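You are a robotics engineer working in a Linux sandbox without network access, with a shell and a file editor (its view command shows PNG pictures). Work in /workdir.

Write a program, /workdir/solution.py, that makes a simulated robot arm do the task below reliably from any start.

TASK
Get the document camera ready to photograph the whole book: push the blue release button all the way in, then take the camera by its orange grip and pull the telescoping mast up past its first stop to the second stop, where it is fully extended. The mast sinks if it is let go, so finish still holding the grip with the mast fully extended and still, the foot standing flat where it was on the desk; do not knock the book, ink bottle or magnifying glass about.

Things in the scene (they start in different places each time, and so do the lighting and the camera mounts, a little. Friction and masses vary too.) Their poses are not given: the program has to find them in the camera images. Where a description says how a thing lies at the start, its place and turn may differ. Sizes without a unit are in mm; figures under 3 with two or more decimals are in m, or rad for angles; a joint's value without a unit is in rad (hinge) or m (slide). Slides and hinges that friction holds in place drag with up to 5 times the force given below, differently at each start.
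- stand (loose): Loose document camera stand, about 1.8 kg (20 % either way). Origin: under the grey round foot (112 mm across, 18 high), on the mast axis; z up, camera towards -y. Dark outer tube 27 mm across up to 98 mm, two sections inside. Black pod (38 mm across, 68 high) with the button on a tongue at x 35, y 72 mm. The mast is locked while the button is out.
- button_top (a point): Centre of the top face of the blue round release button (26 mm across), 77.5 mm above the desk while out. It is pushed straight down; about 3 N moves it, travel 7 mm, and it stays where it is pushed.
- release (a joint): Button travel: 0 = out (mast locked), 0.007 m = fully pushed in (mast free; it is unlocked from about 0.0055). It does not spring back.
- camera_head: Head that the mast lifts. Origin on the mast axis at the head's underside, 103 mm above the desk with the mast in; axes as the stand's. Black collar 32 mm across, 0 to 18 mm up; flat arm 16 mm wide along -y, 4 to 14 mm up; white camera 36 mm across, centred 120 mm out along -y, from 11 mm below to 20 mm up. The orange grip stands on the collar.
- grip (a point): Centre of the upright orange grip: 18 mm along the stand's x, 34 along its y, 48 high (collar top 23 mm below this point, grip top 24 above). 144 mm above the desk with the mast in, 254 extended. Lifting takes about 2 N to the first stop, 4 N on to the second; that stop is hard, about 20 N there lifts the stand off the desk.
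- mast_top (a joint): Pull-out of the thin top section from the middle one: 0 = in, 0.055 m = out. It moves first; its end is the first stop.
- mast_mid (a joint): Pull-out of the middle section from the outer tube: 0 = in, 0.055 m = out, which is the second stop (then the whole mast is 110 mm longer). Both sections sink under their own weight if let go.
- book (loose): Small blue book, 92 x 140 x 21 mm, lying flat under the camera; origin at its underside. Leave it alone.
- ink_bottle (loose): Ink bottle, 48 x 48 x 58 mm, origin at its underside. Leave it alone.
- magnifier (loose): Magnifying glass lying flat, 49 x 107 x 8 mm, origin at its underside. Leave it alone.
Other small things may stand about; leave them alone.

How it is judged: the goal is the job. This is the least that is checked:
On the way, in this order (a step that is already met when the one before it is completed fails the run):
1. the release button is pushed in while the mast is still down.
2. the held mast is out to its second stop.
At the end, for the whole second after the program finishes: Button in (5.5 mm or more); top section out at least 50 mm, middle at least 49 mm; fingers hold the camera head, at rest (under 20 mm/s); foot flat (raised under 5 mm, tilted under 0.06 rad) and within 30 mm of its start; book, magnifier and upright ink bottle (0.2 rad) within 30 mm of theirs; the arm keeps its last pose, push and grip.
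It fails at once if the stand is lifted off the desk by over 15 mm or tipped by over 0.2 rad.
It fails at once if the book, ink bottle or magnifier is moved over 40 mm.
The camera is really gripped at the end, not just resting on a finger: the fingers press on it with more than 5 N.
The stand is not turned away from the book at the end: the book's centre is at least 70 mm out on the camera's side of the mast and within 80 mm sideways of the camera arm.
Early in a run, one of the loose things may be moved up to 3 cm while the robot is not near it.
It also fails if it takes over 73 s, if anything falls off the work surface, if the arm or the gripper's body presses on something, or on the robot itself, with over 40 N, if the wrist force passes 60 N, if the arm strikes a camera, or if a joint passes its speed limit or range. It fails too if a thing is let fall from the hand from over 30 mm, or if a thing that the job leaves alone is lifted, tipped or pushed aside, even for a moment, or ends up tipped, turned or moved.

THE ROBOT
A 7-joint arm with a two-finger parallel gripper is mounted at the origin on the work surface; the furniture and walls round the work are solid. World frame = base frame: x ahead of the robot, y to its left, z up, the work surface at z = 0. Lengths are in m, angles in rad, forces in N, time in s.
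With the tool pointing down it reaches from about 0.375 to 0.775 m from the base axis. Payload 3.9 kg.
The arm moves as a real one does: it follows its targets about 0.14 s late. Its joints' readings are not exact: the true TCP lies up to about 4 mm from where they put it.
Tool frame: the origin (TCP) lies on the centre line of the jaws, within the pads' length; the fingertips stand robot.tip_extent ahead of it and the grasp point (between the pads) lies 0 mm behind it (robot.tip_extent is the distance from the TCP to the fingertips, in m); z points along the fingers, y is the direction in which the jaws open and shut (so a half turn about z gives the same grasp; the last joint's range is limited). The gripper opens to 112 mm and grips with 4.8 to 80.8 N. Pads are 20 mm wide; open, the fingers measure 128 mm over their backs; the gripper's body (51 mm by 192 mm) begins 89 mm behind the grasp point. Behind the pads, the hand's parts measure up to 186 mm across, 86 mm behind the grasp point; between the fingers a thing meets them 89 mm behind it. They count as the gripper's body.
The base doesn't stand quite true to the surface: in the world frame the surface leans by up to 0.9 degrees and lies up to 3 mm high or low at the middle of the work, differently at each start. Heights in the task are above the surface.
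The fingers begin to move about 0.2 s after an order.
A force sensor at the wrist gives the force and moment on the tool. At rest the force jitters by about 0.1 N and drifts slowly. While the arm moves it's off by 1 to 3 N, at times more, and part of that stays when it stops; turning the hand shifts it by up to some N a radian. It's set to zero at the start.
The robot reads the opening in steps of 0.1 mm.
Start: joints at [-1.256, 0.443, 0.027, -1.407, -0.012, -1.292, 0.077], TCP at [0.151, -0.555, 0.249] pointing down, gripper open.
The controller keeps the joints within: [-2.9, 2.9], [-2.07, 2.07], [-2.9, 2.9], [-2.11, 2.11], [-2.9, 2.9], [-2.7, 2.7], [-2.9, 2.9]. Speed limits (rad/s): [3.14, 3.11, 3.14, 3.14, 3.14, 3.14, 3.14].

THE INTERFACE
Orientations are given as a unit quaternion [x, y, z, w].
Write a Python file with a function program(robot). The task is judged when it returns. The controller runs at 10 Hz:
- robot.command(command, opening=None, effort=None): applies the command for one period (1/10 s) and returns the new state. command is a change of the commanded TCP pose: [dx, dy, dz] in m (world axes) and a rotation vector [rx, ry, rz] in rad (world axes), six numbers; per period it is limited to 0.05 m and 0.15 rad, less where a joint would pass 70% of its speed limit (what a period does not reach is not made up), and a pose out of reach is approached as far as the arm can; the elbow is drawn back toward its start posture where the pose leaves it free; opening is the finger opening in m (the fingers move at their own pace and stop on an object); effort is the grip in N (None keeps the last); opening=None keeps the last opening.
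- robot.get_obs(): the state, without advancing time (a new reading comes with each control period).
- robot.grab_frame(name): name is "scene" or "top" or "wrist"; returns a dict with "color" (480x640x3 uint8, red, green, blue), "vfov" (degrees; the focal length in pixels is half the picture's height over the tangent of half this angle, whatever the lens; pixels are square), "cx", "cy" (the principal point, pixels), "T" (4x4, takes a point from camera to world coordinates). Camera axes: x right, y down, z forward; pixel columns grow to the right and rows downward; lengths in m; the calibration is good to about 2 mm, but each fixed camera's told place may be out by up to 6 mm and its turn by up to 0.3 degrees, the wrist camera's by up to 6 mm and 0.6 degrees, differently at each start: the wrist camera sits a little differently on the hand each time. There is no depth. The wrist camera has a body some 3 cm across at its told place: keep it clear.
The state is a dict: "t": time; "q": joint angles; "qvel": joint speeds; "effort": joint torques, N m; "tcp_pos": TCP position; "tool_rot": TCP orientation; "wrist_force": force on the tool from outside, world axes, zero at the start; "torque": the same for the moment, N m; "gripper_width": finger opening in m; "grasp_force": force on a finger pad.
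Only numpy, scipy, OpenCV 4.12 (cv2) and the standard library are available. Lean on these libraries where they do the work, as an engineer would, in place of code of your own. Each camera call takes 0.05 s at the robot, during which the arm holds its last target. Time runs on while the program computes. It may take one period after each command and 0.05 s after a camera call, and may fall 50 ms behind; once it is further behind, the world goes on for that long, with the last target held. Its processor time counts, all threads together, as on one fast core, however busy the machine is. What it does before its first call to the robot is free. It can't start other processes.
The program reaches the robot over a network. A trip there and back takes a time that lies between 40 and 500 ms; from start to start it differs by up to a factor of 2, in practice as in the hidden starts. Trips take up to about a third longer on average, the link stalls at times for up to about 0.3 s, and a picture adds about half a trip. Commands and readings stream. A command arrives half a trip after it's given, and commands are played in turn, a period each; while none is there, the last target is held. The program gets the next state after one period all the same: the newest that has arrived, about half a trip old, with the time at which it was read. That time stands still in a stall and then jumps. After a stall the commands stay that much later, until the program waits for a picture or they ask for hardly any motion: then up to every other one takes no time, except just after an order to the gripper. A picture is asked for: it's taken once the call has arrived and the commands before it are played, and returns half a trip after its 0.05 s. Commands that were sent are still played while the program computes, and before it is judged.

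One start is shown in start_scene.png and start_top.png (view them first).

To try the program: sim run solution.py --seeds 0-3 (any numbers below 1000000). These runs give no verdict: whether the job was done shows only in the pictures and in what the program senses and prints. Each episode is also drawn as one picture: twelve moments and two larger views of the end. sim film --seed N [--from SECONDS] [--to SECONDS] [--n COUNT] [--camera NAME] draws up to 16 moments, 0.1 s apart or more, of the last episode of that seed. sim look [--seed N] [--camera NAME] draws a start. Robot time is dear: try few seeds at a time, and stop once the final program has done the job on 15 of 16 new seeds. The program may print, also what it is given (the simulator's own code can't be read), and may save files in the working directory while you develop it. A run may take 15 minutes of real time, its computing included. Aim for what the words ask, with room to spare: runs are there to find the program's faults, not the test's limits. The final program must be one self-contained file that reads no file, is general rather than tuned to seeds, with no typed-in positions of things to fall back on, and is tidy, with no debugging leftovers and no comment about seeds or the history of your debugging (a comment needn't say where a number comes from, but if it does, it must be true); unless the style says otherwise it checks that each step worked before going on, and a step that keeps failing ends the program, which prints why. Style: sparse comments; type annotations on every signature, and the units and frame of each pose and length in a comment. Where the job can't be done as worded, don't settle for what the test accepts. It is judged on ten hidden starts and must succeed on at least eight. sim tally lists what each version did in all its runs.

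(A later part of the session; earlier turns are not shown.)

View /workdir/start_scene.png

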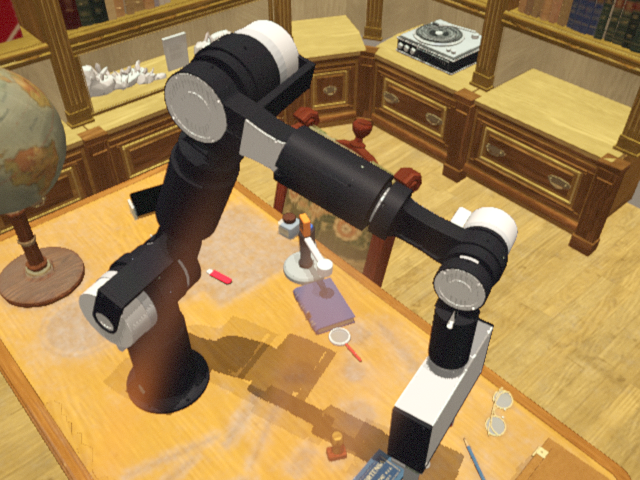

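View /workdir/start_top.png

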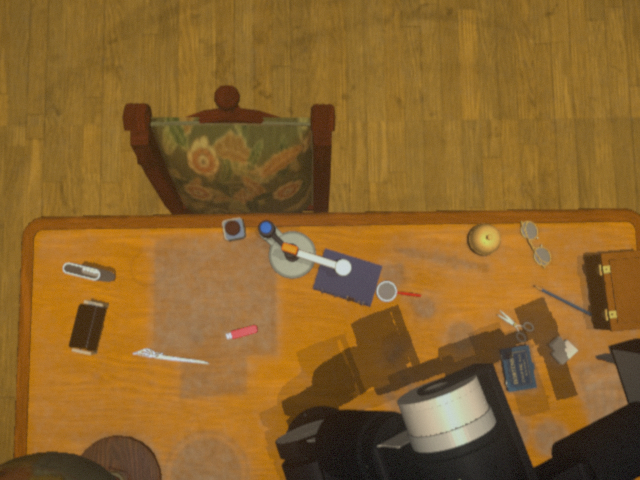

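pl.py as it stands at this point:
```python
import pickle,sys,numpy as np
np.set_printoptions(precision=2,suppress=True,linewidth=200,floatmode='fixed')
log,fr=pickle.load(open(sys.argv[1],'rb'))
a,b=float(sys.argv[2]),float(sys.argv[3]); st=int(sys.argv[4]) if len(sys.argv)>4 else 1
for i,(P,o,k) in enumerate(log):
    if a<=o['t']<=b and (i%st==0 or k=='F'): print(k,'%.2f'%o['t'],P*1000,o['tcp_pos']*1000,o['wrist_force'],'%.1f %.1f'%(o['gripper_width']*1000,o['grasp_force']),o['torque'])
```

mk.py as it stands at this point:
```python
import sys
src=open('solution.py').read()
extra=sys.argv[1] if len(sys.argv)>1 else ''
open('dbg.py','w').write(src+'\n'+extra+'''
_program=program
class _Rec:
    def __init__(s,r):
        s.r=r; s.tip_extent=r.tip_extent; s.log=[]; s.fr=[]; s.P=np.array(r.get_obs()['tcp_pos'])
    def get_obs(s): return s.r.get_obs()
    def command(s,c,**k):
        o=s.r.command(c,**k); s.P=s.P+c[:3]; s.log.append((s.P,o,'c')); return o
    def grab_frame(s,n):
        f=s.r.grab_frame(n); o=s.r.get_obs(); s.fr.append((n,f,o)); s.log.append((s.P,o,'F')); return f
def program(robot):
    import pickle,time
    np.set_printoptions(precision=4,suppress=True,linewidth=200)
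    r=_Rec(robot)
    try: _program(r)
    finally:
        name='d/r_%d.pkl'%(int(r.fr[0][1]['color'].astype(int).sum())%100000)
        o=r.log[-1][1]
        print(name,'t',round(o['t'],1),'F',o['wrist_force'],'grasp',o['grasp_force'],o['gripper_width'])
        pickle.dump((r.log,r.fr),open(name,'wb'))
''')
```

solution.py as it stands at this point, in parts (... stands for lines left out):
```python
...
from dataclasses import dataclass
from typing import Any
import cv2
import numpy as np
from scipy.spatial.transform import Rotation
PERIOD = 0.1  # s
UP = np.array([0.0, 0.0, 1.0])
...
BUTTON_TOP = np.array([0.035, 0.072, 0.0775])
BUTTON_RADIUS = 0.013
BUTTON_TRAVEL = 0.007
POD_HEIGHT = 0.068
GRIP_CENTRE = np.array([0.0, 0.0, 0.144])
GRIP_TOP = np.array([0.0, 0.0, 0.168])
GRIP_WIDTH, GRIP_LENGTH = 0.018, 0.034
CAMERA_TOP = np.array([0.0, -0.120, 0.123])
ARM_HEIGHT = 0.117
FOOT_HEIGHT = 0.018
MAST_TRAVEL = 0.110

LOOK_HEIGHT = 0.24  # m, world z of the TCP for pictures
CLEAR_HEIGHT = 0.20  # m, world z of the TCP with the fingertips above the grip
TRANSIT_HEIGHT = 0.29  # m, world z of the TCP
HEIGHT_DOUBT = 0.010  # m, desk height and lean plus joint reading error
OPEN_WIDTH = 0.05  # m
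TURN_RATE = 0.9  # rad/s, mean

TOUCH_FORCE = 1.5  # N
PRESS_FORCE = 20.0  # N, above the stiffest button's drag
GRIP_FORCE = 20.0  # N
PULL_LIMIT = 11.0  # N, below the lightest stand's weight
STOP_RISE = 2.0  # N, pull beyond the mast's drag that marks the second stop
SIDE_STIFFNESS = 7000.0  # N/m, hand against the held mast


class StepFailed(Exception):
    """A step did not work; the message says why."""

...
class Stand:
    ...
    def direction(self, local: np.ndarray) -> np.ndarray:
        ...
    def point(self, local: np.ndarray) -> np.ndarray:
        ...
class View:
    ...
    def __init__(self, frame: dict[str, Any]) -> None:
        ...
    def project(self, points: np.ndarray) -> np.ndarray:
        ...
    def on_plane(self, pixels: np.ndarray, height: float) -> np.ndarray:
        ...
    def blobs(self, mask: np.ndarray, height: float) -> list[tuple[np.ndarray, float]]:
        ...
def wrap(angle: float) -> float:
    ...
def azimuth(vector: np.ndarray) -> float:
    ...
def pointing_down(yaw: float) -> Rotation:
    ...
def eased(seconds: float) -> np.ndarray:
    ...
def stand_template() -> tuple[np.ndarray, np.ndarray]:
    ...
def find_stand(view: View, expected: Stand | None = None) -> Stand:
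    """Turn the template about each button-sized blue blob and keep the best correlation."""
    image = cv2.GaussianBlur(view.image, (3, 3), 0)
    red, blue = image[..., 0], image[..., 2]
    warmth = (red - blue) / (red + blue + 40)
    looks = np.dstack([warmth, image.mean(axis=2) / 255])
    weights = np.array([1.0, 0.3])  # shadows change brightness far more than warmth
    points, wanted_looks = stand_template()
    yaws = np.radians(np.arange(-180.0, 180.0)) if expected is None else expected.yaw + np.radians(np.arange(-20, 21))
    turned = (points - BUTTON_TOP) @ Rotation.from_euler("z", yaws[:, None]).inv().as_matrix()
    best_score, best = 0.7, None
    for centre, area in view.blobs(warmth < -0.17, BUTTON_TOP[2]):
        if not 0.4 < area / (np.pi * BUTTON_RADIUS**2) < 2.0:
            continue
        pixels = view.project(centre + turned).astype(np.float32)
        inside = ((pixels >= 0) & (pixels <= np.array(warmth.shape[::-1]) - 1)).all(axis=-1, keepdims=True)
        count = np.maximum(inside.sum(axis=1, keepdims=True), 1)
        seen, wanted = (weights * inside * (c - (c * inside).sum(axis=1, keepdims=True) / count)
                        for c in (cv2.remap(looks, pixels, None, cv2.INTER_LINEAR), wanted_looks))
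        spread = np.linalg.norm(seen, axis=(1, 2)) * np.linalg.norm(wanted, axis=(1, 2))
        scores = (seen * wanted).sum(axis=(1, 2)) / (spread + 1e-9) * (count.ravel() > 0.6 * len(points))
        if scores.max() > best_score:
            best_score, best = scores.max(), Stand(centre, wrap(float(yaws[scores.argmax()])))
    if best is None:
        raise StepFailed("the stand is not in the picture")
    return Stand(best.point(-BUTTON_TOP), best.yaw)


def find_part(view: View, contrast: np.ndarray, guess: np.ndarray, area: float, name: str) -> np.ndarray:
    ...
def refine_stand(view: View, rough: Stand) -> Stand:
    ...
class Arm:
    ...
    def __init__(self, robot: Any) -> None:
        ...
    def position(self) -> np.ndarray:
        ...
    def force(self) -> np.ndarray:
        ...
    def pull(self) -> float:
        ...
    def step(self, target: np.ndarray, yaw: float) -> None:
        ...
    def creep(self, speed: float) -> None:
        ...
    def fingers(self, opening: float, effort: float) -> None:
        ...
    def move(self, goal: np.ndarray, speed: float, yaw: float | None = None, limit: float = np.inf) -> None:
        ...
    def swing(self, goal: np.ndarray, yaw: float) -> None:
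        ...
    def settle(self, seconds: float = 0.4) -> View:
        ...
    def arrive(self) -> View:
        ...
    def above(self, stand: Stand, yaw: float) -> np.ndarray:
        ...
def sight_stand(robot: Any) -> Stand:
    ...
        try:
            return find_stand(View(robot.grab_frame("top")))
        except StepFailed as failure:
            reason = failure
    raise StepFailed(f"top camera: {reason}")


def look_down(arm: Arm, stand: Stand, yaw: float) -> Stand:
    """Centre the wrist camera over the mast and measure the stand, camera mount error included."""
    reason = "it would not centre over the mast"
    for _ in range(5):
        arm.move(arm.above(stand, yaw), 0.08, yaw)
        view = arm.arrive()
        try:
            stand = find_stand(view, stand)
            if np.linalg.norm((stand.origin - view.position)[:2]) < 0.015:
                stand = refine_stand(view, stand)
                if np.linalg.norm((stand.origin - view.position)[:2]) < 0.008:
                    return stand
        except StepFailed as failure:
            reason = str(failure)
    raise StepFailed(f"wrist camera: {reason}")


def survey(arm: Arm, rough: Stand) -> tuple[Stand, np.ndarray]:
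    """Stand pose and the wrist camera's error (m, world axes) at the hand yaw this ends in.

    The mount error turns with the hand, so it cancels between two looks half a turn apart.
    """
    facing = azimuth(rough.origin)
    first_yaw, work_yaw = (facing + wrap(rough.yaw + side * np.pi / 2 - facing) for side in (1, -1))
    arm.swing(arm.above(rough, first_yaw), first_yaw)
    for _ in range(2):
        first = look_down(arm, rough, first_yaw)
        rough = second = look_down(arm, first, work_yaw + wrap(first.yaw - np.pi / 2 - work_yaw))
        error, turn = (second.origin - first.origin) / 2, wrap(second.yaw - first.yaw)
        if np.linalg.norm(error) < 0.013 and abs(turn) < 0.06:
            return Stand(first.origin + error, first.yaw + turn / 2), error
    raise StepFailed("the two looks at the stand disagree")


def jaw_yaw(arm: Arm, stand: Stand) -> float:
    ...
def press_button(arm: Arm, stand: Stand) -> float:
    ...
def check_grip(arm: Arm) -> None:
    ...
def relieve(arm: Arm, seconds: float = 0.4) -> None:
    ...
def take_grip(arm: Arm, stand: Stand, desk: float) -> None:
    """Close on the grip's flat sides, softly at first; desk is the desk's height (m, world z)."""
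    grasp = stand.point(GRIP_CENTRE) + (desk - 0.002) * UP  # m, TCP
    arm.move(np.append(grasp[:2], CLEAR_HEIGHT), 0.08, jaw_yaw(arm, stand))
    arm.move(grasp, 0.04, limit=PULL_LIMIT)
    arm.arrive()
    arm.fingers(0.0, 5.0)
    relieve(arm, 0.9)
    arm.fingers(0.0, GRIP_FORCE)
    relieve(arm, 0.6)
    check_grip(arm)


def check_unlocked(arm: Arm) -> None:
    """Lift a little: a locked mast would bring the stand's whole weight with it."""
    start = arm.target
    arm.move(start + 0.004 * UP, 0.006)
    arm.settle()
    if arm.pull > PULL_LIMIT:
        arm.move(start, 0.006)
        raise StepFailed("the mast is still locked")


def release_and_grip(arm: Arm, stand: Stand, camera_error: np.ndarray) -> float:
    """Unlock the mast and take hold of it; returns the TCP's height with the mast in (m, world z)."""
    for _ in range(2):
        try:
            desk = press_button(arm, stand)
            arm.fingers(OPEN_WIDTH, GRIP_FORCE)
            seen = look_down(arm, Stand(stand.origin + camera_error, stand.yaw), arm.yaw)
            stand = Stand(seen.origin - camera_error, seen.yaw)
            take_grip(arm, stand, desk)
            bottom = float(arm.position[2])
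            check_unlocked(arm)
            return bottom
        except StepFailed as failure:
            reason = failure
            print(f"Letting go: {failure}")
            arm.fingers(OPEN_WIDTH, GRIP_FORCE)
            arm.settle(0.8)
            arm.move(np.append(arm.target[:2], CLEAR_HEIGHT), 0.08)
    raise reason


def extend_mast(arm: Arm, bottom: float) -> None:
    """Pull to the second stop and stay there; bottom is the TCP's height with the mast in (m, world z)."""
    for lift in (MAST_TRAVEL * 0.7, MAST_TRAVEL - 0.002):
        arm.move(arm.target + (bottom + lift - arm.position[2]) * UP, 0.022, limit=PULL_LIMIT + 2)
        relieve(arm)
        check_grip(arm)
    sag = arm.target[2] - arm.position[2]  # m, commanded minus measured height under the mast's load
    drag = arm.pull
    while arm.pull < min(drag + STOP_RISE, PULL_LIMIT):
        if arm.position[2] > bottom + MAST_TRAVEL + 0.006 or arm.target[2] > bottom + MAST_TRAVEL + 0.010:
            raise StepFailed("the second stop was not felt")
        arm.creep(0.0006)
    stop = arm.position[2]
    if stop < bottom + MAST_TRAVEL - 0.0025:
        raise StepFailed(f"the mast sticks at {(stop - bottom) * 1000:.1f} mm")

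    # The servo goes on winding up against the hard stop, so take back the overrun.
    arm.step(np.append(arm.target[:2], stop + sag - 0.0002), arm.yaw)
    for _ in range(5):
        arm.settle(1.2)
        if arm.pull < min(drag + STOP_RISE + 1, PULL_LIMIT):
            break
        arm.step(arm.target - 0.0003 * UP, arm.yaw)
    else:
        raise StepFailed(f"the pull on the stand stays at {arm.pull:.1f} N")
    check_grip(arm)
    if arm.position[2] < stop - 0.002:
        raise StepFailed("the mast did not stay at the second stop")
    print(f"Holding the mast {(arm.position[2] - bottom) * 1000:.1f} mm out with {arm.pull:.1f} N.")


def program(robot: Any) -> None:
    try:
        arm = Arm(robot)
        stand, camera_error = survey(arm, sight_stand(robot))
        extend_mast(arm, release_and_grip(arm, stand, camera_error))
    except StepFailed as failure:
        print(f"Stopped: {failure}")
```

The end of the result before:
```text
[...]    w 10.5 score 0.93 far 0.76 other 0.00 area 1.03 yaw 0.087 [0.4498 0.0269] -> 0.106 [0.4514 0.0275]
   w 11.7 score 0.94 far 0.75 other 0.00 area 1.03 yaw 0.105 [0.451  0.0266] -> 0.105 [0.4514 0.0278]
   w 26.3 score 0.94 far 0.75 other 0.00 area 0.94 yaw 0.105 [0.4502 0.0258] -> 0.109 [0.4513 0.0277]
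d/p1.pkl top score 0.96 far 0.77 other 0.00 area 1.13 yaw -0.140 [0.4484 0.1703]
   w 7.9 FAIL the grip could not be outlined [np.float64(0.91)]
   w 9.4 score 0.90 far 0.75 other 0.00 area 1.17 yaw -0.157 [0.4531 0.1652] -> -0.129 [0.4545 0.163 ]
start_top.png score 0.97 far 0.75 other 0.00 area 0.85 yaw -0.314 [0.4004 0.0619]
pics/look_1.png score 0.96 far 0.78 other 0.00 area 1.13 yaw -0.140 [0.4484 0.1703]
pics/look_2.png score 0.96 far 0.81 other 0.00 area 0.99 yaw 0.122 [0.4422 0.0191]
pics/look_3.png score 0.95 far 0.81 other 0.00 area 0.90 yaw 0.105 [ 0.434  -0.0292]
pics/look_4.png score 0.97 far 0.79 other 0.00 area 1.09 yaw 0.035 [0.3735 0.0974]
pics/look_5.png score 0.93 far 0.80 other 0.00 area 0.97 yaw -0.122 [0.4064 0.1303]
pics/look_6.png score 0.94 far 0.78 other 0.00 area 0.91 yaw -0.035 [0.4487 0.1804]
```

```bash
cd /workdir; python3 pl.py d/r_s2.pkl 14.5 22.5 3;  python3 pl.py d/r_s2.pkl 28 60 3;  python3 mk.py "$(cat hook.txt)"; sim run dbg.py --seeds 3-6
```

```text
F 14.69 [480.43  98.30  98.50] [480.24  98.35  98.83] [ 0.28 -0.03  0.01] 0.4 0.0 [ 0.01  0.00 -0.00]
c 14.79 [480.43  98.30  98.10] [480.22  98.35  98.82] [ 0.11 -0.19 -0.02] 0.4 0.0 [-0.01  0.01  0.00]
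c 15.09 [480.43  98.30  96.90] [480.31  98.47  98.61] [-0.35  0.34  0.05] 0.4 0.0 [0.01 0.00 0.00]
c 15.39 [480.43  98.30  95.70] [480.69  98.11  98.14] [-0.06 -0.06  0.52] 0.4 0.0 [-0.01  0.01  0.00]
c 15.69 [480.43  98.30  94.50] [480.45  97.98  96.27] [-0.08 -0.02  0.23] 0.4 0.0 [-0.01  0.01 -0.00]
c 15.99 [480.43  98.30  93.30] [480.46  97.96  95.06] [-0.23 -0.09  0.36] 0.4 0.0 [-0.01  0.01  0.01]
c 16.29 [480.43  98.30  92.10] [480.46  97.96  93.87] [ 0.17 -0.22  0.11] 0.4 0.0 [-0.00  0.01  0.01]
c 16.59 [480.43  98.30  90.90] [480.46  97.95  92.67] [ 0.14 -0.14  0.14] 0.4 0.0 [-0.01  0.01  0.00]
c 16.89 [480.43  98.30  89.70] [480.46  97.95  91.47] [-0.18 -0.54  0.07] 0.4 0.0 [0.00 0.00 0.01]
c 17.19 [480.43  98.30  88.50] [480.46  97.95  90.27] [-0.18 -0.32 -0.17] 0.4 0.0 [-0.00 -0.01  0.01]
c 17.49 [480.43  98.30  87.30] [480.46  97.95  89.07] [ 0.05 -0.36 -0.37] 0.4 0.0 [-0.01  0.00  0.01]
c 17.79 [480.43  98.30  86.10] [480.46  97.95  87.87] [-0.17 -0.28  0.01] 0.4 0.0 [-0.00  0.00  0.00]
c 18.09 [480.43  98.30  84.90] [480.51  98.01  86.81] [-0.32 -0.17  2.54] 0.4 1.2 [ 0.04  0.11 -0.00]
c 18.39 [480.43  98.30  84.30] [480.50  98.02  85.60] [-0.36  0.28  2.59] 0.4 1.2 [ 0.07  0.09 -0.00]
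c 18.69 [480.43  98.30  83.70] [480.50  98.01  84.92] [-0.24  0.32  2.65] 0.4 1.2 [ 0.15  0.08 -0.00]
c 18.99 [480.43  98.30  83.10] [480.49  98.05  84.32] [-0.11  0.39  2.52] 0.4 1.2 [ 0.04  0.04 -0.00]
c 19.29 [480.43  98.30  82.50] [480.51  97.99  83.70] [-0.35  1.11  2.51] 0.4 1.2 [0.27 0.08 0.01]
c 19.59 [480.43  98.30  81.90] [480.50  98.00  83.11] [-0.50  1.08  2.34] 0.4 1.2 [ 0.28  0.06 -0.00]
c 19.89 [480.43  98.30  81.30] [480.49  98.01  82.50] [-0.28  1.06  2.25] 0.4 1.2 [0.27 0.03 0.01]
c 20.19 [480.43  98.30  80.70] [480.48  98.02  81.90] [-0.09  1.04  2.16] 0.4 1.2 [ 0.28 -0.00 -0.00]
c 20.49 [480.43  98.30  80.10] [480.51  97.98  81.31] [-0.15  1.78  2.17] 0.4 1.2 [0.45 0.04 0.01]
c 20.79 [480.43  98.30  79.50] [480.48  98.02  80.72] [-0.00  1.35  2.21] 0.4 1.2 [ 0.33 -0.00 -0.00]
c 21.09 [480.43  98.30  78.90] [480.50  98.09  80.18] [-0.14  1.34  3.84] 0.4 2.0 [ 0.30  0.03 -0.00]
c 21.39 [480.43  98.30  78.30] [480.66  98.12  80.01] [-1.72  2.85  8.60] 0.4 4.4 [ 0.71  0.40 -0.00]
c 21.69 [480.43  98.30  77.70] [480.75  98.22  79.85] [-2.74  3.11 12.93] 0.4 6.5 [ 0.78  0.66 -0.01]
c 21.99 [480.43  98.30  77.10] [480.85  98.30  79.68] [-3.71  3.13 17.11] 0.4 8.6 [ 0.84  0.92 -0.02]
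c 22.29 [480.43  98.30  76.70] [480.93  98.40  79.49] [-4.28  4.01 22.47] 0.4 11.2 [ 0.97  1.06 -0.03]
c 28.18 [452.80  23.02 175.57] [452.85  21.18 191.23] [-0.14 -0.40 -0.07] 50.0 0.0 [0.00 0.00 0.00]
c 28.48 [452.80  23.02 158.94] [452.80  22.23 175.31] [ 0.63  0.07 -0.02] 50.0 0.0 [0.00 0.00 0.01]
c 28.77 [452.80  23.02 145.48] [452.79  22.57 158.75] [-0.09  0.07  0.17] 50.0 0.0 [-0.01  0.01  0.01]
c 29.07 [452.80  23.02 139.94] [452.77  22.64 145.70] [ 0.26 -0.54 -0.19] 50.0 0.0 [0.00 0.00 0.00]
c 29.38 [452.80  23.02 139.94] [452.79  22.65 140.65] [-0.23 -0.05  0.12] 50.0 0.0 [ 0.00 -0.00  0.02]
F 29.86 [452.80  23.02 139.94] [452.81  22.76 140.51] [-0.39 -0.29  0.09] 50.0 0.0 [ 0.00  0.00 -0.00]
c 30.16 [452.80  23.02 139.94] [452.80  22.77 140.49] [-0.49 -0.17  0.20] 50.0 0.0 [0.00 0.00 0.01]
c 30.46 [452.80  23.02 139.94] [452.76  22.82 140.44] [-0.53 -0.25  0.07] 24.2 0.0 [-0.01 -0.00  0.00]
c 30.76 [452.80  23.02 139.94] [452.92  22.85 140.42] [-0.15 -0.29  1.30] 18.0 5.0 [-0.03  0.06 -0.05]
F 31.14 [452.80  23.02 139.94] [452.94  22.87 140.41] [-0.64 -0.79  2.78] 18.0 5.0 [-0.15  0.17 -0.04]
c 31.24 [452.80  23.02 139.94] [452.95  22.88 140.41] [-0.66 -0.97  2.98] 18.0 5.0 [-0.17  0.17 -0.02]
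c 31.54 [452.80  23.02 139.94] [452.93  22.88 140.41] [-0.81 -0.97  3.09] 17.9 20.0 [-0.20  0.27 -0.03]
c 31.84 [452.80  23.02 139.94] [452.93  22.91 140.37] [-0.71 -1.32  5.77] 17.9 20.0 [-0.28  0.24 -0.11]
F 32.12 [452.80  23.02 139.94] [452.94  22.93 140.37] [-0.98 -1.50  5.88] 17.9 20.0 [-0.33  0.28 -0.11]
c 32.32 [452.80  23.02 140.73] [452.94  22.93 140.37] [-0.90 -1.47  5.89] 17.9 20.0 [-0.34  0.29 -0.12]
c 32.62 [452.80  23.02 143.14] [452.98  22.85 140.35] [-1.77 -0.34  7.55] 17.9 20.0 [-0.04  0.45 -0.08]
c 32.92 [452.80  23.02 143.94] [452.75  22.84 140.37] [2.90 0.15 3.89] 17.9 20.0 [ 0.10 -0.80 -0.08]
c 33.22 [452.80  23.02 143.94] [451.26  22.77 142.68] [ 1.38 -0.15 -1.91] 17.9 20.0 [ 0.10 -0.57 -0.05]
F 33.50 [452.80  23.02 143.94] [451.38  22.80 143.95] [-1.48 -0.45 -1.83] 17.9 20.0 [-0.08  0.13 -0.04]
c 33.70 [452.80  23.02 144.67] [451.50  22.67 144.14] [-3.44  1.46 -1.68] 17.9 20.0 [0.39 0.64 0.01]
c 34.00 [452.80  23.02 148.23] [452.24  22.49 145.39] [-3.63  0.07 -2.04] 17.9 20.0 [0.15 0.86 0.04]
c 34.30 [452.80  23.02 154.22] [452.67  22.44 149.32] [-3.25 -0.06 -1.86] 17.9 20.0 [0.03 0.95 0.05]
c 34.60 [452.80  23.02 162.02] [452.70  22.48 155.25] [-3.95 -1.50 -1.82] 17.9 20.0 [-0.36  0.98  0.01]
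c 34.90 [452.80  23.02 171.03] [452.96  22.51 163.21] [-3.47 -1.76 -2.30] 17.9 20.0 [-0.34  0.89  0.05]
c 35.20 [452.80  23.02 180.65] [452.96  22.46 172.26] [-2.87 -1.68 -2.05] 17.9 20.0 [-0.46  0.83  0.05]
c 35.50 [452.80  23.02 190.26] [452.97  22.45 181.88] [-2.43 -3.14 -2.09] 17.9 20.0 [-0.73  0.73  0.01]
c 35.80 [452.80  23.02 199.28] [453.14  22.65 191.49] [-1.32 -2.60 -1.56] 17.9 20.0 [-0.61  0.54  0.03]
c 36.10 [452.80  23.02 207.08] [453.03  22.88 199.94] [-0.07 -1.58 -7.44] 17.9 20.0 [-0.43  0.10  0.01]
c 36.40 [452.80  23.02 213.06] [453.00  22.80 208.00] [ 0.14 -1.98 -7.46] 17.9 20.0 [-0.42  0.02 -0.03]
c 36.70 [452.80  23.02 216.63] [452.98  22.74 213.92] [ 0.98 -1.65 -6.76] 17.9 20.0 [-0.40 -0.05 -0.02]
c 37.00 [452.80  23.02 217.36] [452.96  22.70 217.33] [ 1.17 -1.55 -7.03] 17.9 20.0 [-0.39 -0.11 -0.02]
c 37.30 [452.80  23.02 217.36] [452.94  22.70 218.01] [ 1.38 -1.55 -7.05] 17.9 20.0 [-0.38 -0.19 -0.03]
F 37.59 [452.80  23.02 217.36] [452.95  22.70 218.06] [ 1.36 -1.50 -6.99] 17.9 20.0 [-0.38 -0.18 -0.04]
c 37.79 [452.80  23.02 219.04] [452.95  22.70 218.06] [ 1.45 -1.48 -6.89] 17.9 20.0 [-0.37 -0.18 -0.03]
c 38.09 [452.80  23.02 226.20] [452.83  22.78 220.03] [ 1.70 -1.95 -7.24] 17.9 20.0 [-0.38 -0.35 -0.03]
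c 38.39 [452.80  23.02 235.74] [452.80  22.73 227.37] [ 1.50 -1.00 -7.27] 17.9 20.0 [-0.24 -0.28  0.02]
c 38.69 [452.80  23.02 244.09] [452.81  22.65 236.88] [ 1.34 -1.11 -7.24] 17.9 20.0 [-0.27 -0.28  0.01]
c 38.99 [452.80  23.02 247.67] [452.80  22.60 244.98] [ 1.33 -1.25 -7.30] 17.9 20.0 [-0.32 -0.25  0.02]
c 39.29 [452.80  23.02 247.67] [452.80  22.60 248.24] [ 1.07 -1.82 -7.22] 17.9 20.0 [-0.37 -0.23  0.02]
F 39.67 [452.80  23.02 247.67] [452.83  22.61 248.27] [ 1.00 -2.05 -6.77] 17.9 20.0 [-0.41 -0.21  0.02]
c 39.77 [452.80  23.02 247.73] [452.83  22.61 248.27] [ 1.03 -2.14 -6.65] 17.9 20.0 [-0.42 -0.21  0.02]
c 40.08 [452.80  23.02 247.91] [452.83  22.68 248.27] [ 0.58 -2.68 -5.90] 17.9 20.0 [-0.56 -0.16  0.02]
c 40.38 [452.80  23.02 248.09] [452.74  22.67 248.67] [ 1.30 -1.95 -7.15] 17.9 20.0 [-0.46 -0.23  0.03]
c 40.67 [452.80  23.02 248.27] [452.74  22.69 248.78] [ 1.11 -2.14 -7.29] 17.9 20.0 [-0.49 -0.23  0.02]
c 40.98 [452.80  23.02 248.45] [452.83  22.62 248.95] [ 0.89 -2.11 -7.13] 17.9 20.0 [-0.44 -0.16  0.02]
c 41.27 [452.80  23.02 248.63] [452.82  22.65 248.97] [ 1.09 -2.17 -7.23] 17.9 20.0 [-0.48 -0.19  0.01]
c 41.58 [452.80  23.02 248.81] [452.81  22.68 249.06] [ 1.25 -2.37 -7.66] 17.9 20.0 [-0.52 -0.21  0.02]
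c 41.88 [452.80  23.02 248.99] [452.72  22.72 249.57] [ 1.05 -2.21 -6.89] 17.9 20.0 [-0.53 -0.20  0.03]
c 42.17 [452.80  23.02 249.17] [452.84  22.62 249.83] [ 0.69 -1.91 -7.06] 17.9 20.0 [-0.45 -0.10  0.00]
c 42.48 [452.80  23.02 249.35] [452.84  22.63 249.86] [ 0.71 -2.06 -7.08] 17.9 20.0 [-0.47 -0.11  0.02]
c 42.77 [452.80  23.02 249.53] [452.84  22.64 249.94] [ 0.64 -2.13 -7.02] 17.9 20.0 [-0.49 -0.13  0.03]
c 43.08 [452.80  23.02 249.71] [452.83  22.66 250.03] [ 0.59 -2.24 -6.96] 17.9 20.0 [-0.52 -0.15  0.02]
c 43.38 [452.80  23.02 249.89] [452.83  22.68 250.12] [ 0.70 -2.46 -7.11] 17.9 20.0 [-0.55 -0.18  0.02]
c 43.67 [452.80  23.02 249.74] [452.68  22.79 250.53] [ 0.74 -1.88 -9.34] 17.9 20.0 [-0.52 -0.17 -0.01]
c 43.98 [452.80  23.02 249.74] [452.62  22.83 250.50] [  0.74  -0.74 -11.65] 17.9 20.0 [-0.20 -0.10 -0.00]
c 44.27 [452.80  23.02 249.74] [452.62  22.83 250.50] [  0.76  -0.61 -11.64] 17.9 20.0 [-0.19 -0.10 -0.00]
c 44.58 [452.80  23.02 249.74] [452.69  22.79 250.48] [  0.42  -0.86 -10.81] 17.9 20.0 [-0.20 -0.04  0.00]
c 44.88 [452.80  23.02 249.74] [452.68  22.79 250.48] [  0.54  -0.83 -10.79] 17.9 20.0 [-0.21 -0.05  0.00]
F 45.16 [452.80  23.02 249.74] [452.70  22.71 250.49] [  0.54   0.18 -11.64] 17.9 20.0 [ 0.03 -0.04 -0.01]
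c 45.36 [452.80  23.02 249.44] [452.70  22.71 250.49] [  0.47   0.20 -11.49] 17.9 20.0 [ 0.02 -0.03 -0.00]
c 45.66 [452.80  23.02 249.44] [452.70  22.71 250.49] [  0.54   0.12 -11.55] 17.9 20.0 [ 0.02 -0.03 -0.01]
c 45.96 [452.80  23.02 249.44] [452.70  22.71 250.49] [  0.49   0.17 -11.58] 17.9 20.0 [ 0.01 -0.03 -0.00]
c 46.26 [452.80  23.02 249.44] [452.76  22.72 250.49] [ -0.34  -0.17 -10.88] 17.9 20.0 [ 0.00  0.19 -0.02]
F 46.75 [452.80  23.02 249.44] [452.88  22.72 250.48] [-1.90 -0.27 -9.91] 17.9 20.0 [-0.06  0.57  0.00]
c 47.05 [452.80  23.02 249.14] [453.48  22.62 250.49] [ -0.99  -0.30 -11.76] 17.9 20.0 [-0.02  0.52  0.02]
c 47.35 [452.80  23.02 249.14] [453.48  22.62 250.49] [ -1.11  -0.28 -11.88] 17.9 20.0 [-0.03  0.54  0.02]
c 47.65 [452.80  23.02 249.14] [453.41  22.60 250.45] [-0.40  0.02 -6.55] 17.9 20.0 [0.03 0.34 0.02]
c 47.95 [452.80  23.02 249.14] [453.36  22.59 250.41] [ 0.14  0.02 -2.38] 17.9 20.0 [0.08 0.19 0.02]
F 48.33 [452.80  23.02 249.14] [453.29  22.58 250.20] [ 1.20  0.25 -1.40] 17.9 20.0 [0.12 0.01 0.02]
seed 3: ran (47.66 s)
  peaks (forces smoothed over 0.04 s; joint_speed as a share of its limit): {'wrist_N': 25.34, 'joint_speed': 0.46}
  printed:
    look_down t=5.3 Stand(origin=array([ 0.443 , -0.0214, -0.    ]), yaw=0.11879811008040342) F [0. 0. 0.]
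    look_down t=9.6 Stand(origin=array([ 0.4448, -0.0197,  0.    ]), yaw=0.11064820728415103) F [0. 0. 0.]
    survey t=9.6 (Stand(origin=array([ 0.4439, -0.0206, -0.    ]), yaw=0.11472315868227723), array([0.0009, 0.0008, 0.    ])) F [0. 0. 0.]
    press_button t=23.3 -0.004157738345555731 F [0.2029 0.0421 0.2912]
    look_down t=24.8 Stand(origin=array([ 0.4446, -0.0199,  0.    ]), yaw=0.12033787137707552) F [0. 0. 0.]
    take_grip t=30.7 None F [-0.7684  2.6397  7.0907]
    check_unlocked t=32.1 None F [-1.9351  0.5418 -1.9538]
    Holding the mast 109.9 mm out with 1.3 N.
    d/r_36580.pkl t 46.3 F [-3.0053 -0.0646 -1.5647] grasp 19.881979823112488 0.017982
seed 4: ran (46.28 s)
  peaks (forces smoothed over 0.04 s; joint_speed as a share of its limit): {'wrist_N': 26.1, 'joint_speed': 0.46}
  printed:
    look_down t=5.2 Stand(origin=array([0.415, 0.093, 0.   ]), yaw=0.03630670082520027) F [0. 0. 0.]
    look_down t=9.5 Stand(origin=array([0.4173, 0.0921, 0.    ]), yaw=0.0340622322705153) F [0. 0. 0.]
    survey t=9.5 (Stand(origin=array([0.4162, 0.0926, 0.    ]), yaw=0.035184466547857784), array([ 0.0012, -0.0005,  0.    ])) F [0. 0. 0.]
    press_button t=22.2 -0.00010002474047211829 F [ 0.3043  0.1393 -0.0204]
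    look_down t=23.7 Stand(origin=array([ 0.4175,  0.0921, -0.    ]), yaw=0.0363777718221856) F [0. 0. 0.]
    take_grip t=29.4 None F [-2.4105  0.1524  4.5087]
    check_unlocked t=30.9 None F [ 2.4659 -0.8918 -2.0489]
    Holding the mast 110.1 mm out with 3.8 N.
    d/r_54847.pkl t 44.9 F [-1.4473  0.0721 -3.6615] grasp 19.887453179690056 0.017982
seed 5: ran (49.15 s, 0.08 s of it while the program computed)
  peaks (forces smoothed over 0.04 s; joint_speed as a share of its limit): {'wrist_N': 29.6, 'joint_speed': 0.44}
  printed:
    look_down t=5.3 Stand(origin=array([ 0.4297,  0.1391, -0.    ]), yaw=-0.14035711574540777) F [0. 0. 0.]
    look_down t=11.1 Stand(origin=array([0.4262, 0.132 , 0.    ]), yaw=-0.13961478239110114) F [0. 0. 0.]
    survey t=11.1 (Stand(origin=array([ 0.4279,  0.1355, -0.    ]), yaw=-0.13998594906825446), array([-0.0017, -0.0035,  0.    ])) F [0. 0. 0.]
    press_button t=24.3 -0.0011972473515183268 F [-0.4111  0.4849 -0.1727]
    look_down t=26.0 Stand(origin=array([0.4262, 0.1321, 0.    ]), yaw=-0.1395347002635532) F [0. 0. 0.]
    take_grip t=32.0 None F [-2.3245 -1.3394  9.9153]
    check_unlocked t=33.5 None F [2.9097 0.3018 5.9192]
    Holding the mast 110.2 mm out with 7.9 N.
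    d/r_68227.pkl t 47.6 F [-0.3274 -1.6747 -8.0545] grasp 19.99176174402237 0.017871
seed 6: ran (50.43 s)
  peaks (forces smoothed over 0.04 s; joint_speed as a share of its limit): {'wrist_N': 26.31, 'joint_speed': 0.44}
  printed:
    look_down t=5.1 Stand(origin=array([0.454 , 0.1825, 0.    ]), yaw=0.01986976515736316) F [0. 0. 0.]
    look_down t=9.4 Stand(origin=array([0.4525, 0.1853, 0.    ]), yaw=0.013381867510738221) F [0. 0. 0.]
    survey t=9.4 (Stand(origin=array([0.4532, 0.1839, 0.    ]), yaw=0.01662581633405069), array([-0.0008,  0.0014,  0.    ])) F [0. 0. 0.]
    press_button t=22.2 -0.0003634660596063266 F [0.172  0.3096 0.1673]
    look_down t=23.8 Stand(origin=array([0.4526, 0.1852, 0.    ]), yaw=0.014939719572344856) F [0. 0. 0.]
    take_grip t=31.6 None F [-3.0705  1.4234 13.5017]
    check_unlocked t=33.0 None F [ 0.3246  2.9163 11.2461]
    Holding the mast 110.1 mm out with 1.5 N.
    d/r_46152.pkl t 49.0 F [ 2.6411 -0.0776 -1.1398] grasp 19.891172913394257 0.017982
seed 3 drawn, picture: /workdir/pics/film_11_3.png
seed 4 drawn, picture: /workdir/pics/film_11_4.png
seed 5 drawn, picture: /workdir/pics/film_11_5.png
seed 6 drawn, picture: /workdir/pics/film_11_6.png
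4 run
```

```bash
cd /workdir; python3 pl.py d/r_46152.pkl 28.3 35 1; cat > sm.py <<'E'
import pickle,sys,glob,numpy as np
for p in sys.argv[1:] or sorted(glob.glob('d/r_*.pkl')):
    log,fr=pickle.load(open(p,'rb'))
    z=np.array([o['tcp_pos'][2] for P,o,k in log]);F=np.array([o['wrist_force'] for P,o,k in log]);w=np.array([o['gripper_width'] for P,o,k in log]);g=np.array([o['grasp_force'] for P,o,k in log]);t=np.array([o['t'] for P,o,k in log])
    pr=np.where((w<.002)&(z<.11))[0]
    if not len(pr): print(p,'no press'); continue
    e=pr[np.argmax(F[pr,2])]; i=e
    while F[i,2]>1.2:i-=1
    h=np.where((g>15)&(w>.01))[0]
    if not len(h): print(p,'no hold'); continue
    z0=z[h[0]]; a=h[(z[h]-z0>.01)&(z[h]-z0<.05)]; b=h[(z[h]-z0>.065)&(z[h]-z0<.105)]
    print('%s stroke %.1f btn drag %.1f peak %.1f | down %.1f drag1 %.1f drag2 %.1f (max %.1f) maxpull %.1f side max %.1f end %.1f %.1f maxlift %.1f endlift %.1f pic %.2f'%(p,(z[i]-z[e])*1000,np.median(F[i:e,2][F[i:e,2]>0][:15]),F[e,2],F[h,2].max(),-np.median(F[a,2]),-np.median(F[b,2]),-F[b,2].min(),-F[h,2].min(),np.linalg.norm(F[h,:2],axis=1).max(),np.linalg.norm(F[-1,:2]),-F[-1,2],(z[h].max()-z0)*1000,(z[-1]-z0)*1000,fr[1][2]['t']/2))
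E
python3 sm.py
```

```text
F 28.50 [453.37 183.79 141.64] [453.22 182.95 142.22] [-3.88 -0.78  7.49] 18.2 5.0 [-0.17  0.97 -0.05]
c 28.60 [453.28 183.77 141.64] [453.22 182.95 142.22] [-3.83 -0.72  7.45] 18.2 5.0 [-0.18  0.98 -0.05]
c 28.70 [453.09 183.71 141.64] [453.22 182.95 142.22] [-3.90 -0.89  7.45] 18.2 5.0 [-0.18  0.98 -0.05]
c 28.81 [452.89 183.66 141.64] [453.22 182.95 142.22] [-3.89 -0.82  7.50] 18.2 5.0 [-0.18  0.99 -0.05]
c 28.91 [452.80 183.63 141.64] [453.22 182.95 142.22] [-3.91 -0.84  7.40] 18.2 5.0 [-0.17  0.98 -0.05]
c 29.00 [452.80 183.63 141.64] [453.22 182.95 142.22] [-4.00 -0.73  7.39] 18.2 5.0 [-0.18  0.98 -0.05]
c 29.10 [452.80 183.63 141.64] [453.16 182.92 142.17] [-2.82 -0.27  9.63] 18.2 5.0 [-0.06  0.77 -0.04]
c 29.20 [452.80 183.63 141.64] [453.15 182.92 142.17] [-2.99 -0.31  9.74] 18.2 5.0 [-0.06  0.76 -0.05]
F 29.52 [452.80 183.63 141.64] [453.15 182.92 142.17] [-3.01 -0.27  9.77] 18.2 5.0 [-0.05  0.75 -0.04]
c 29.62 [452.80 183.63 141.64] [453.15 182.92 142.17] [-2.91 -0.25  9.76] 18.2 5.0 [-0.06  0.77 -0.04]
c 29.73 [452.80 183.63 141.64] [453.13 182.91 142.18] [-3.78 -0.20 11.47] 18.0 20.0 [-0.07  1.08 -0.14]
c 29.82 [452.80 183.63 141.64] [453.13 182.91 142.18] [-3.67 -0.27 11.70] 18.0 20.0 [-0.04  1.08 -0.14]
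c 29.93 [452.80 183.63 141.64] [453.13 182.91 142.18] [-3.69 -0.21 11.67] 18.0 20.0 [-0.04  1.07 -0.15]
c 30.02 [452.80 183.63 141.64] [453.13 182.91 142.18] [-3.62 -0.16 11.78] 18.0 20.0 [-0.05  1.08 -0.15]
c 30.12 [452.80 183.63 141.64] [453.13 182.92 142.18] [-3.65 -0.12 11.83] 18.0 20.0 [-0.04  1.08 -0.15]
c 30.23 [452.80 183.63 141.64] [453.13 182.91 142.18] [-3.73 -0.31 11.74] 18.0 20.0 [-0.06  1.07 -0.13]
F 30.54 [452.80 183.63 141.64] [453.13 182.91 142.18] [-3.68 -0.27 11.75] 18.0 20.0 [-0.05  1.07 -0.13]
c 30.63 [452.71 183.62 141.64] [453.13 182.91 142.18] [-3.74 -0.37 11.78] 18.0 20.0 [-0.05  1.07 -0.14]
c 30.74 [452.52 183.59 141.64] [453.13 182.92 142.18] [-3.67 -0.33 11.74] 18.0 20.0 [-0.05  1.08 -0.15]
c 30.83 [452.34 183.56 141.64] [453.13 182.91 142.18] [-3.72 -0.22 11.76] 18.0 20.0 [-0.06  1.08 -0.15]
c 30.93 [452.25 183.55 141.64] [453.13 182.91 142.18] [-3.73 -0.14 11.85] 18.0 20.0 [-0.05  1.08 -0.13]
c 31.03 [452.25 183.55 141.64] [453.09 182.88 142.15] [-2.89  0.23 14.23] 18.0 20.0 [ 0.07  0.89 -0.15]
c 31.14 [452.25 183.55 141.64] [453.10 182.78 142.15] [-3.18  1.68 13.45] 18.0 20.0 [ 0.42  0.92 -0.14]
c 31.24 [452.25 183.55 141.64] [453.08 182.79 142.15] [-2.78  1.56 13.81] 18.0 20.0 [ 0.38  0.86 -0.11]
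F 31.56 [452.25 183.55 141.64] [453.08 182.79 142.15] [-2.93  1.74 13.88] 18.0 20.0 [ 0.38  0.85 -0.12]
c 31.65 [452.25 183.55 141.86] [453.08 182.79 142.15] [-2.85  1.57 13.85] 18.0 20.0 [ 0.37  0.85 -0.13]
c 31.75 [452.25 183.55 142.43] [453.08 182.80 142.15] [-2.98  1.69 13.81] 18.0 20.0 [ 0.37  0.85 -0.13]
c 31.86 [452.25 183.55 143.21] [453.08 182.80 142.15] [-2.89  1.68 13.84] 18.0 20.0 [ 0.38  0.86 -0.11]
c 31.95 [452.25 183.55 144.07] [453.08 182.80 142.15] [-2.94  1.60 13.77] 18.0 20.0 [ 0.38  0.85 -0.12]
c 32.05 [452.25 183.55 144.85] [453.08 182.80 142.15] [-2.96  1.67 13.81] 18.0 20.0 [ 0.37  0.85 -0.12]
c 32.16 [452.25 183.55 145.42] [453.08 182.79 142.15] [-2.85  1.71 13.74] 18.0 20.0 [ 0.36  0.86 -0.12]
c 32.25 [452.25 183.55 145.64] [453.08 182.79 142.15] [-2.97  1.69 13.84] 18.0 20.0 [ 0.37  0.86 -0.12]
c 32.36 [452.25 183.55 145.64] [452.97 182.75 142.16] [-0.95  2.55 12.42] 18.0 19.9 [ 0.59  0.36 -0.12]
c 32.46 [452.25 183.55 145.64] [452.92 182.73 142.17] [-0.05  3.18 11.90] 18.0 19.9 [ 0.68  0.15 -0.13]
c 32.55 [452.25 183.55 145.64] [452.90 182.73 142.17] [ 0.31  3.07 11.58] 18.0 19.9 [ 0.71  0.07 -0.13]
c 32.66 [452.25 183.55 145.64] [452.90 182.72 142.17] [ 0.49  3.17 11.47] 18.0 19.9 [ 0.72  0.04 -0.13]
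F 32.98 [452.25 183.55 145.64] [452.90 182.72 142.17] [ 0.47  3.23 11.63] 18.0 19.9 [ 0.73  0.03 -0.14]
c 33.08 [452.25 183.55 145.82] [452.90 182.72 142.17] [ 0.40  3.25 11.45] 18.0 19.9 [ 0.72  0.03 -0.13]
c 33.17 [452.25 183.55 146.36] [452.90 182.72 142.17] [ 0.42  3.30 11.37] 18.0 19.9 [ 0.72  0.04 -0.13]
c 33.28 [452.25 183.55 147.24] [452.90 182.73 142.17] [ 0.45  3.32 11.51] 18.0 19.9 [ 0.72  0.03 -0.12]
c 33.38 [452.25 183.55 148.43] [452.88 182.72 142.17] [ 0.73  3.35 11.26] 18.0 19.9 [ 0.76 -0.05 -0.14]
c 33.48 [452.25 183.55 149.90] [452.81 182.68 142.18] [ 2.16  4.05 10.66] 18.0 19.9 [ 0.91 -0.38 -0.14]
c 33.58 [452.25 183.55 151.65] [452.74 182.67 142.29] [3.58 4.20 3.44] 18.0 19.9 [ 0.98 -0.71 -0.15]
c 33.67 [452.25 183.55 153.65] [452.19 182.38 142.57] [ 3.51  2.74 -1.73] 18.0 19.8 [ 0.62 -0.85 -0.01]
c 33.78 [452.25 183.55 155.87] [451.66 182.16 144.59] [ 4.46  1.85 -1.86] 18.0 19.8 [ 0.41 -1.00 -0.01]
c 33.88 [452.25 183.55 158.29] [451.75 182.10 148.38] [ 3.68  1.71 -1.69] 18.0 19.8 [ 0.47 -0.74  0.01]
c 33.98 [452.25 183.55 160.90] [451.80 182.13 152.06] [ 2.84  2.00 -1.61] 18.0 19.8 [ 0.28 -0.61  0.00]
c 34.08 [452.25 183.55 163.67] [451.83 182.16 155.02] [ 3.22  0.44 -1.73] 18.0 19.8 [ 0.05 -0.56  0.01]
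c 34.17 [452.25 183.55 166.58] [451.85 182.23 158.01] [ 3.20 -1.00 -2.13] 18.0 19.8 [-0.22 -0.56  0.02]
c 34.28 [452.25 183.55 169.61] [451.89 182.31 161.14] [ 3.52 -1.51 -2.42] 18.0 19.9 [-0.42 -0.54 -0.02]
c 34.38 [452.25 183.55 172.74] [451.93 182.35 164.06] [ 3.16 -1.90 -1.91] 18.0 19.9 [-0.52 -0.47 -0.05]
c 34.48 [452.25 183.55 175.94] [451.97 182.37 166.80] [ 2.75 -2.11 -2.16] 18.0 19.9 [-0.60 -0.43 -0.05]
c 34.58 [452.25 183.55 179.19] [452.03 182.39 170.14] [ 2.26 -2.63 -1.93] 18.0 19.9 [-0.64 -0.36 -0.04]
c 34.68 [452.25 183.55 182.48] [452.08 182.40 173.30] [ 2.32 -2.34 -2.02] 18.0 19.9 [-0.67 -0.30 -0.04]
c 34.77 [452.25 183.55 185.78] [452.13 182.39 176.25] [ 1.99 -3.03 -2.48] 18.0 19.9 [-0.70 -0.28 -0.03]
c 34.88 [452.25 183.55 189.07] [452.19 182.39 179.53] [ 1.75 -2.18 -2.20] 18.0 19.9 [-0.68 -0.23 -0.04]
c 34.98 [452.25 183.55 192.32] [452.24 182.37 182.84] [ 1.88 -2.83 -1.92] 18.0 19.9 [-0.69 -0.19 -0.02]
d/r_36580.pkl stroke 7.0 btn drag 2.2 peak 24.8 | down 7.0 drag1 2.2 drag2 5.1 (max 5.6) maxpull 15.9 side max 5.4 end 3.0 1.6 maxlift 110.3 endlift 109.9 pic 0.33
d/r_46152.pkl stroke 7.2 btn drag 2.6 peak 26.4 | down 14.2 drag1 2.0 drag2 4.0 (max 4.3) maxpull 12.2 side max 5.5 end 2.6 1.1 maxlift 110.5 endlift 110.0 pic 0.32
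d/r_54847.pkl stroke 7.3 btn drag 2.6 peak 25.4 | down 6.1 drag1 2.1 drag2 4.3 (max 4.8) maxpull 12.5 side max 3.9 end 1.4 3.7 maxlift 110.2 endlift 110.0 pic 0.33
d/r_68227.pkl stroke 7.1 btn drag 2.4 peak 29.5 | down 10.0 drag1 2.0 drag2 6.2 (max 6.4) maxpull 13.3 side max 5.8 end 1.7 8.1 maxlift 110.2 endlift 110.1 pic 0.42
d/r_s2.pkl stroke 7.6 btn drag 2.5 peak 24.4 | down 7.5 drag1 2.1 drag2 7.2 (max 7.7) maxpull 11.9 side max 4.3 end 1.2 1.4 maxlift 110.1 endlift 109.8 pic 0.29
```

```bash
cd /workdir; python3 - <<'E'
s=open('solution.py').read()
def rep(a,b):
    global s
    assert s.count(a)==1,a
    s=s.replace(a,b)
a=s.index('def look_down'); b=s.index('def survey')
s=s[:a]+'''def look_down(arm: Arm, stand: Stand, yaw: float) -> Stand:
    """Centre the wrist camera over the mast and measure the stand, camera mount error included."""
    reason, wide = "it would not centre over the mast", False
    for _ in range(6):
        arm.move(arm.above(stand, yaw) + wide * WIDE_LOOK_RISE * UP, 0.1, yaw)
        view = arm.arrive()
        try:
            stand = find_stand(view, None if wide else stand)
            if not wide and np.linalg.norm((stand.origin - view.position)[:2]) < 0.015:
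                stand = refine_stand(view, stand)
                if np.linalg.norm((stand.origin - view.position)[:2]) < 0.008:
                    return stand
            wide = False
        except StepFailed as failure:
            reason, wide = str(failure), True
    raise StepFailed(f"wrist camera: {reason}")


'''+s[b:]
rep("CLEAR_HEIGHT = 0.20","WIDE_LOOK_RISE = 0.13  # m, extra height to find a stand that has left the picture\nCLEAR_HEIGHT = 0.20")
a=s.index('def check_unlocked'); b=s.index('def release_and_grip')
s=s[:a]+'''def check_unlocked(arm: Arm) -> None:
    """Lift until the hand really rises: a locked mast would bring the stand's whole weight with it."""
    start, bottom = arm.target, arm.position[2]
    while arm.position[2] < bottom + 0.002 and arm.pull < PULL_LIMIT and arm.target[2] < start[2] + 0.014:
        arm.creep(0.006)
    if arm.pull >= PULL_LIMIT or arm.position[2] < bottom + 0.002:
        arm.move(start, 0.015)
        arm.settle()
        raise StepFailed("the mast is still locked")


'''+s[b:]
a=s.index('def extend_mast'); b=s.index('def program')
s=s[:a]+'''def extend_mast(arm: Arm, bottom: float) -> None:
    """Pull to the second stop and stay there; bottom is the TCP's height with the mast in (m, world z)."""
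    top = bottom + MAST_TRAVEL  # m, world z of the TCP at the second stop
    arm.move(np.append(arm.target[:2], bottom + 0.7 * MAST_TRAVEL), 0.02, limit=JAM_FORCE)
    relieve(arm)
    arm.move(arm.target + (top - 0.002 - arm.position[2]) * UP, 0.02, limit=JAM_FORCE)
    sliding = arm.pull
    relieve(arm)
    check_grip(arm)
    drag = max(sliding, arm.pull)
    sag = arm.target[2] - arm.position[2]  # m, commanded minus measured height under the mast's load
    while arm.pull < drag + STOP_RISE:
        if arm.target[2] > top + 0.007:
            raise StepFailed("the second stop was not felt")
        arm.creep(0.0006)
    stop = arm.position[2]

    # The servo goes on winding up against the hard stop, so take back the overrun.
    for slack in np.arange(0.0004, 0.0025, 0.0004):
        arm.step(np.append(arm.target[:2], stop + sag - slack), arm.yaw)
        arm.settle(1.2)
        if arm.pull < drag + STOP_RISE + 1:
            break
    else:
        raise StepFailed(f"the pull on the stand stays at {arm.pull:.1f} N")
    check_grip(arm)
    lift = arm.position[2] - bottom
    if lift < MAST_TRAVEL - 0.002:
        raise StepFailed(f"the mast is only {lift * 1000:.1f} mm out")
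    print(f"Holding the mast {lift * 1000:.1f} mm out with {arm.pull:.1f} N.")


'''+s[b:]
rep("PULL_LIMIT = 11.0  # N, below the lightest stand's weight\n","PULL_LIMIT = 10.0  # N, well above the top section's drag, well below the stand's weight\nJAM_FORCE = 13.0  # N, just below the lightest stand's weight\n")
rep("limit=PULL_LIMIT)","limit=JAM_FORCE)")
rep("< 3.5:","< 4.0:")
rep("""    yaws = np.radians(np.arange(-180.0, 180.0)) if expected is None else expected.yaw + np.radians(np.arange(-20, 21))
""","""    middle, span = (0.0, 180) if expected is None else (expected.yaw, 20)
    yaws = middle + np.radians(np.arange(-span, span + 1))
""")
open('solution.py','w').write(s)
E
cat >> hook.txt <<'E'
_ss=sight_stand
def sight_stand(robot):
    s=_ss(robot); print('top',s); s.origin=s.origin+globals().get('SHIFT',0); return s
E
python3 mk.py "$(cat hook.txt)
SHIFT=np.array([-0.008,-0.033,0])"; sim run dbg.py --seeds 6,7; python3 sm.py $(ls -t d/r_*.pkl | head -2)
```

```text
seed 6: ran (51.01 s)
  peaks (forces smoothed over 0.04 s; joint_speed as a share of its limit): {'wrist_N': 26.21, 'joint_speed': 0.43}
  printed:
    top Stand(origin=array([0.4543, 0.1833, 0.    ]), yaw=0.0)
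    look_down t=9.4 Stand(origin=array([0.4538, 0.1825, 0.    ]), yaw=0.017847036784070625) F [0. 0. 0.]
    look_down t=13.7 Stand(origin=array([0.4525, 0.1853, 0.    ]), yaw=0.014909719265934207) F [0. 0. 0.]
    survey t=13.7 (Stand(origin=array([0.4532, 0.1839, 0.    ]), yaw=0.016378378025002416), array([-0.0007,  0.0014,  0.    ])) F [0. 0. 0.]
    press_button t=26.6 -0.00036742205624333557 F [-0.3213  0.1845  0.1972]
    look_down t=28.0 Stand(origin=array([0.4526, 0.1853, 0.    ]), yaw=0.014046805453381328) F [0. 0. 0.]
    take_grip t=33.7 None F [-3.178 -0.651  5.422]
    check_unlocked t=34.8 None F [ 1.6557  2.6704 -2.4812]
    Holding the mast 110.1 mm out with 4.3 N.
    d/r_46152.pkl t 49.6 F [ 2.0126 -0.1672 -3.8975] grasp 19.930206124772667 0.017982
seed 7: ran (48.56 s)
  peaks (forces smoothed over 0.04 s; joint_speed as a share of its limit): {'wrist_N': 27.06, 'joint_speed': 0.43}
  printed:
    top Stand(origin=array([ 0.4553,  0.1724, -0.    ]), yaw=-0.24434609527920603)
    look_down t=6.6 Stand(origin=array([ 0.4485,  0.1684, -0.    ]), yaw=-0.2297539344561903) F [0. 0. 0.]
    look_down t=11.0 Stand(origin=array([0.454 , 0.1706, 0.    ]), yaw=-0.22257965526195278) F [0. 0. 0.]
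    survey t=11.0 (Stand(origin=array([ 0.4513,  0.1695, -0.    ]), yaw=-0.22616679485907154), array([0.0027, 0.0011, 0.    ])) F [0. 0. 0.]
    press_button t=23.8 0.001728174563151788 F [-0.1692  0.0702 -0.2652]
    look_down t=25.3 Stand(origin=array([0.4541, 0.1707, 0.    ]), yaw=-0.2226572848730317) F [0. 0. 0.]
    take_grip t=31.4 None F [0.0757 1.4281 5.1374]
    check_unlocked t=32.7 None F [ 3.5189  0.369  -1.6297]
    Holding the mast 109.7 mm out with 1.7 N.
    d/r_64746.pkl t 47.1 F [-3.6157 -0.3914 -1.8061] grasp 19.90956276655197 0.017871
seed 6 drawn, picture: /workdir/pics/film_13_6.png
seed 7 drawn, picture: /workdir/pics/film_13_7.png
2 run
d/r_46152.pkl stroke 7.2 btn drag 2.8 peak 26.2 | down 5.8 drag1 1.9 drag2 3.8 (max 4.3) maxpull 18.0 side max 3.9 end 2.0 3.9 maxlift 110.4 endlift 110.1 pic 0.32
d/r_64746.pkl stroke 7.9 btn drag 2.4 peak 27.0 | down 5.4 drag1 2.0 drag2 5.2 (max 5.7) maxpull 12.9 side max 4.2 end 3.6 1.8 maxlift 110.2 endlift 109.7 pic 0.41
```

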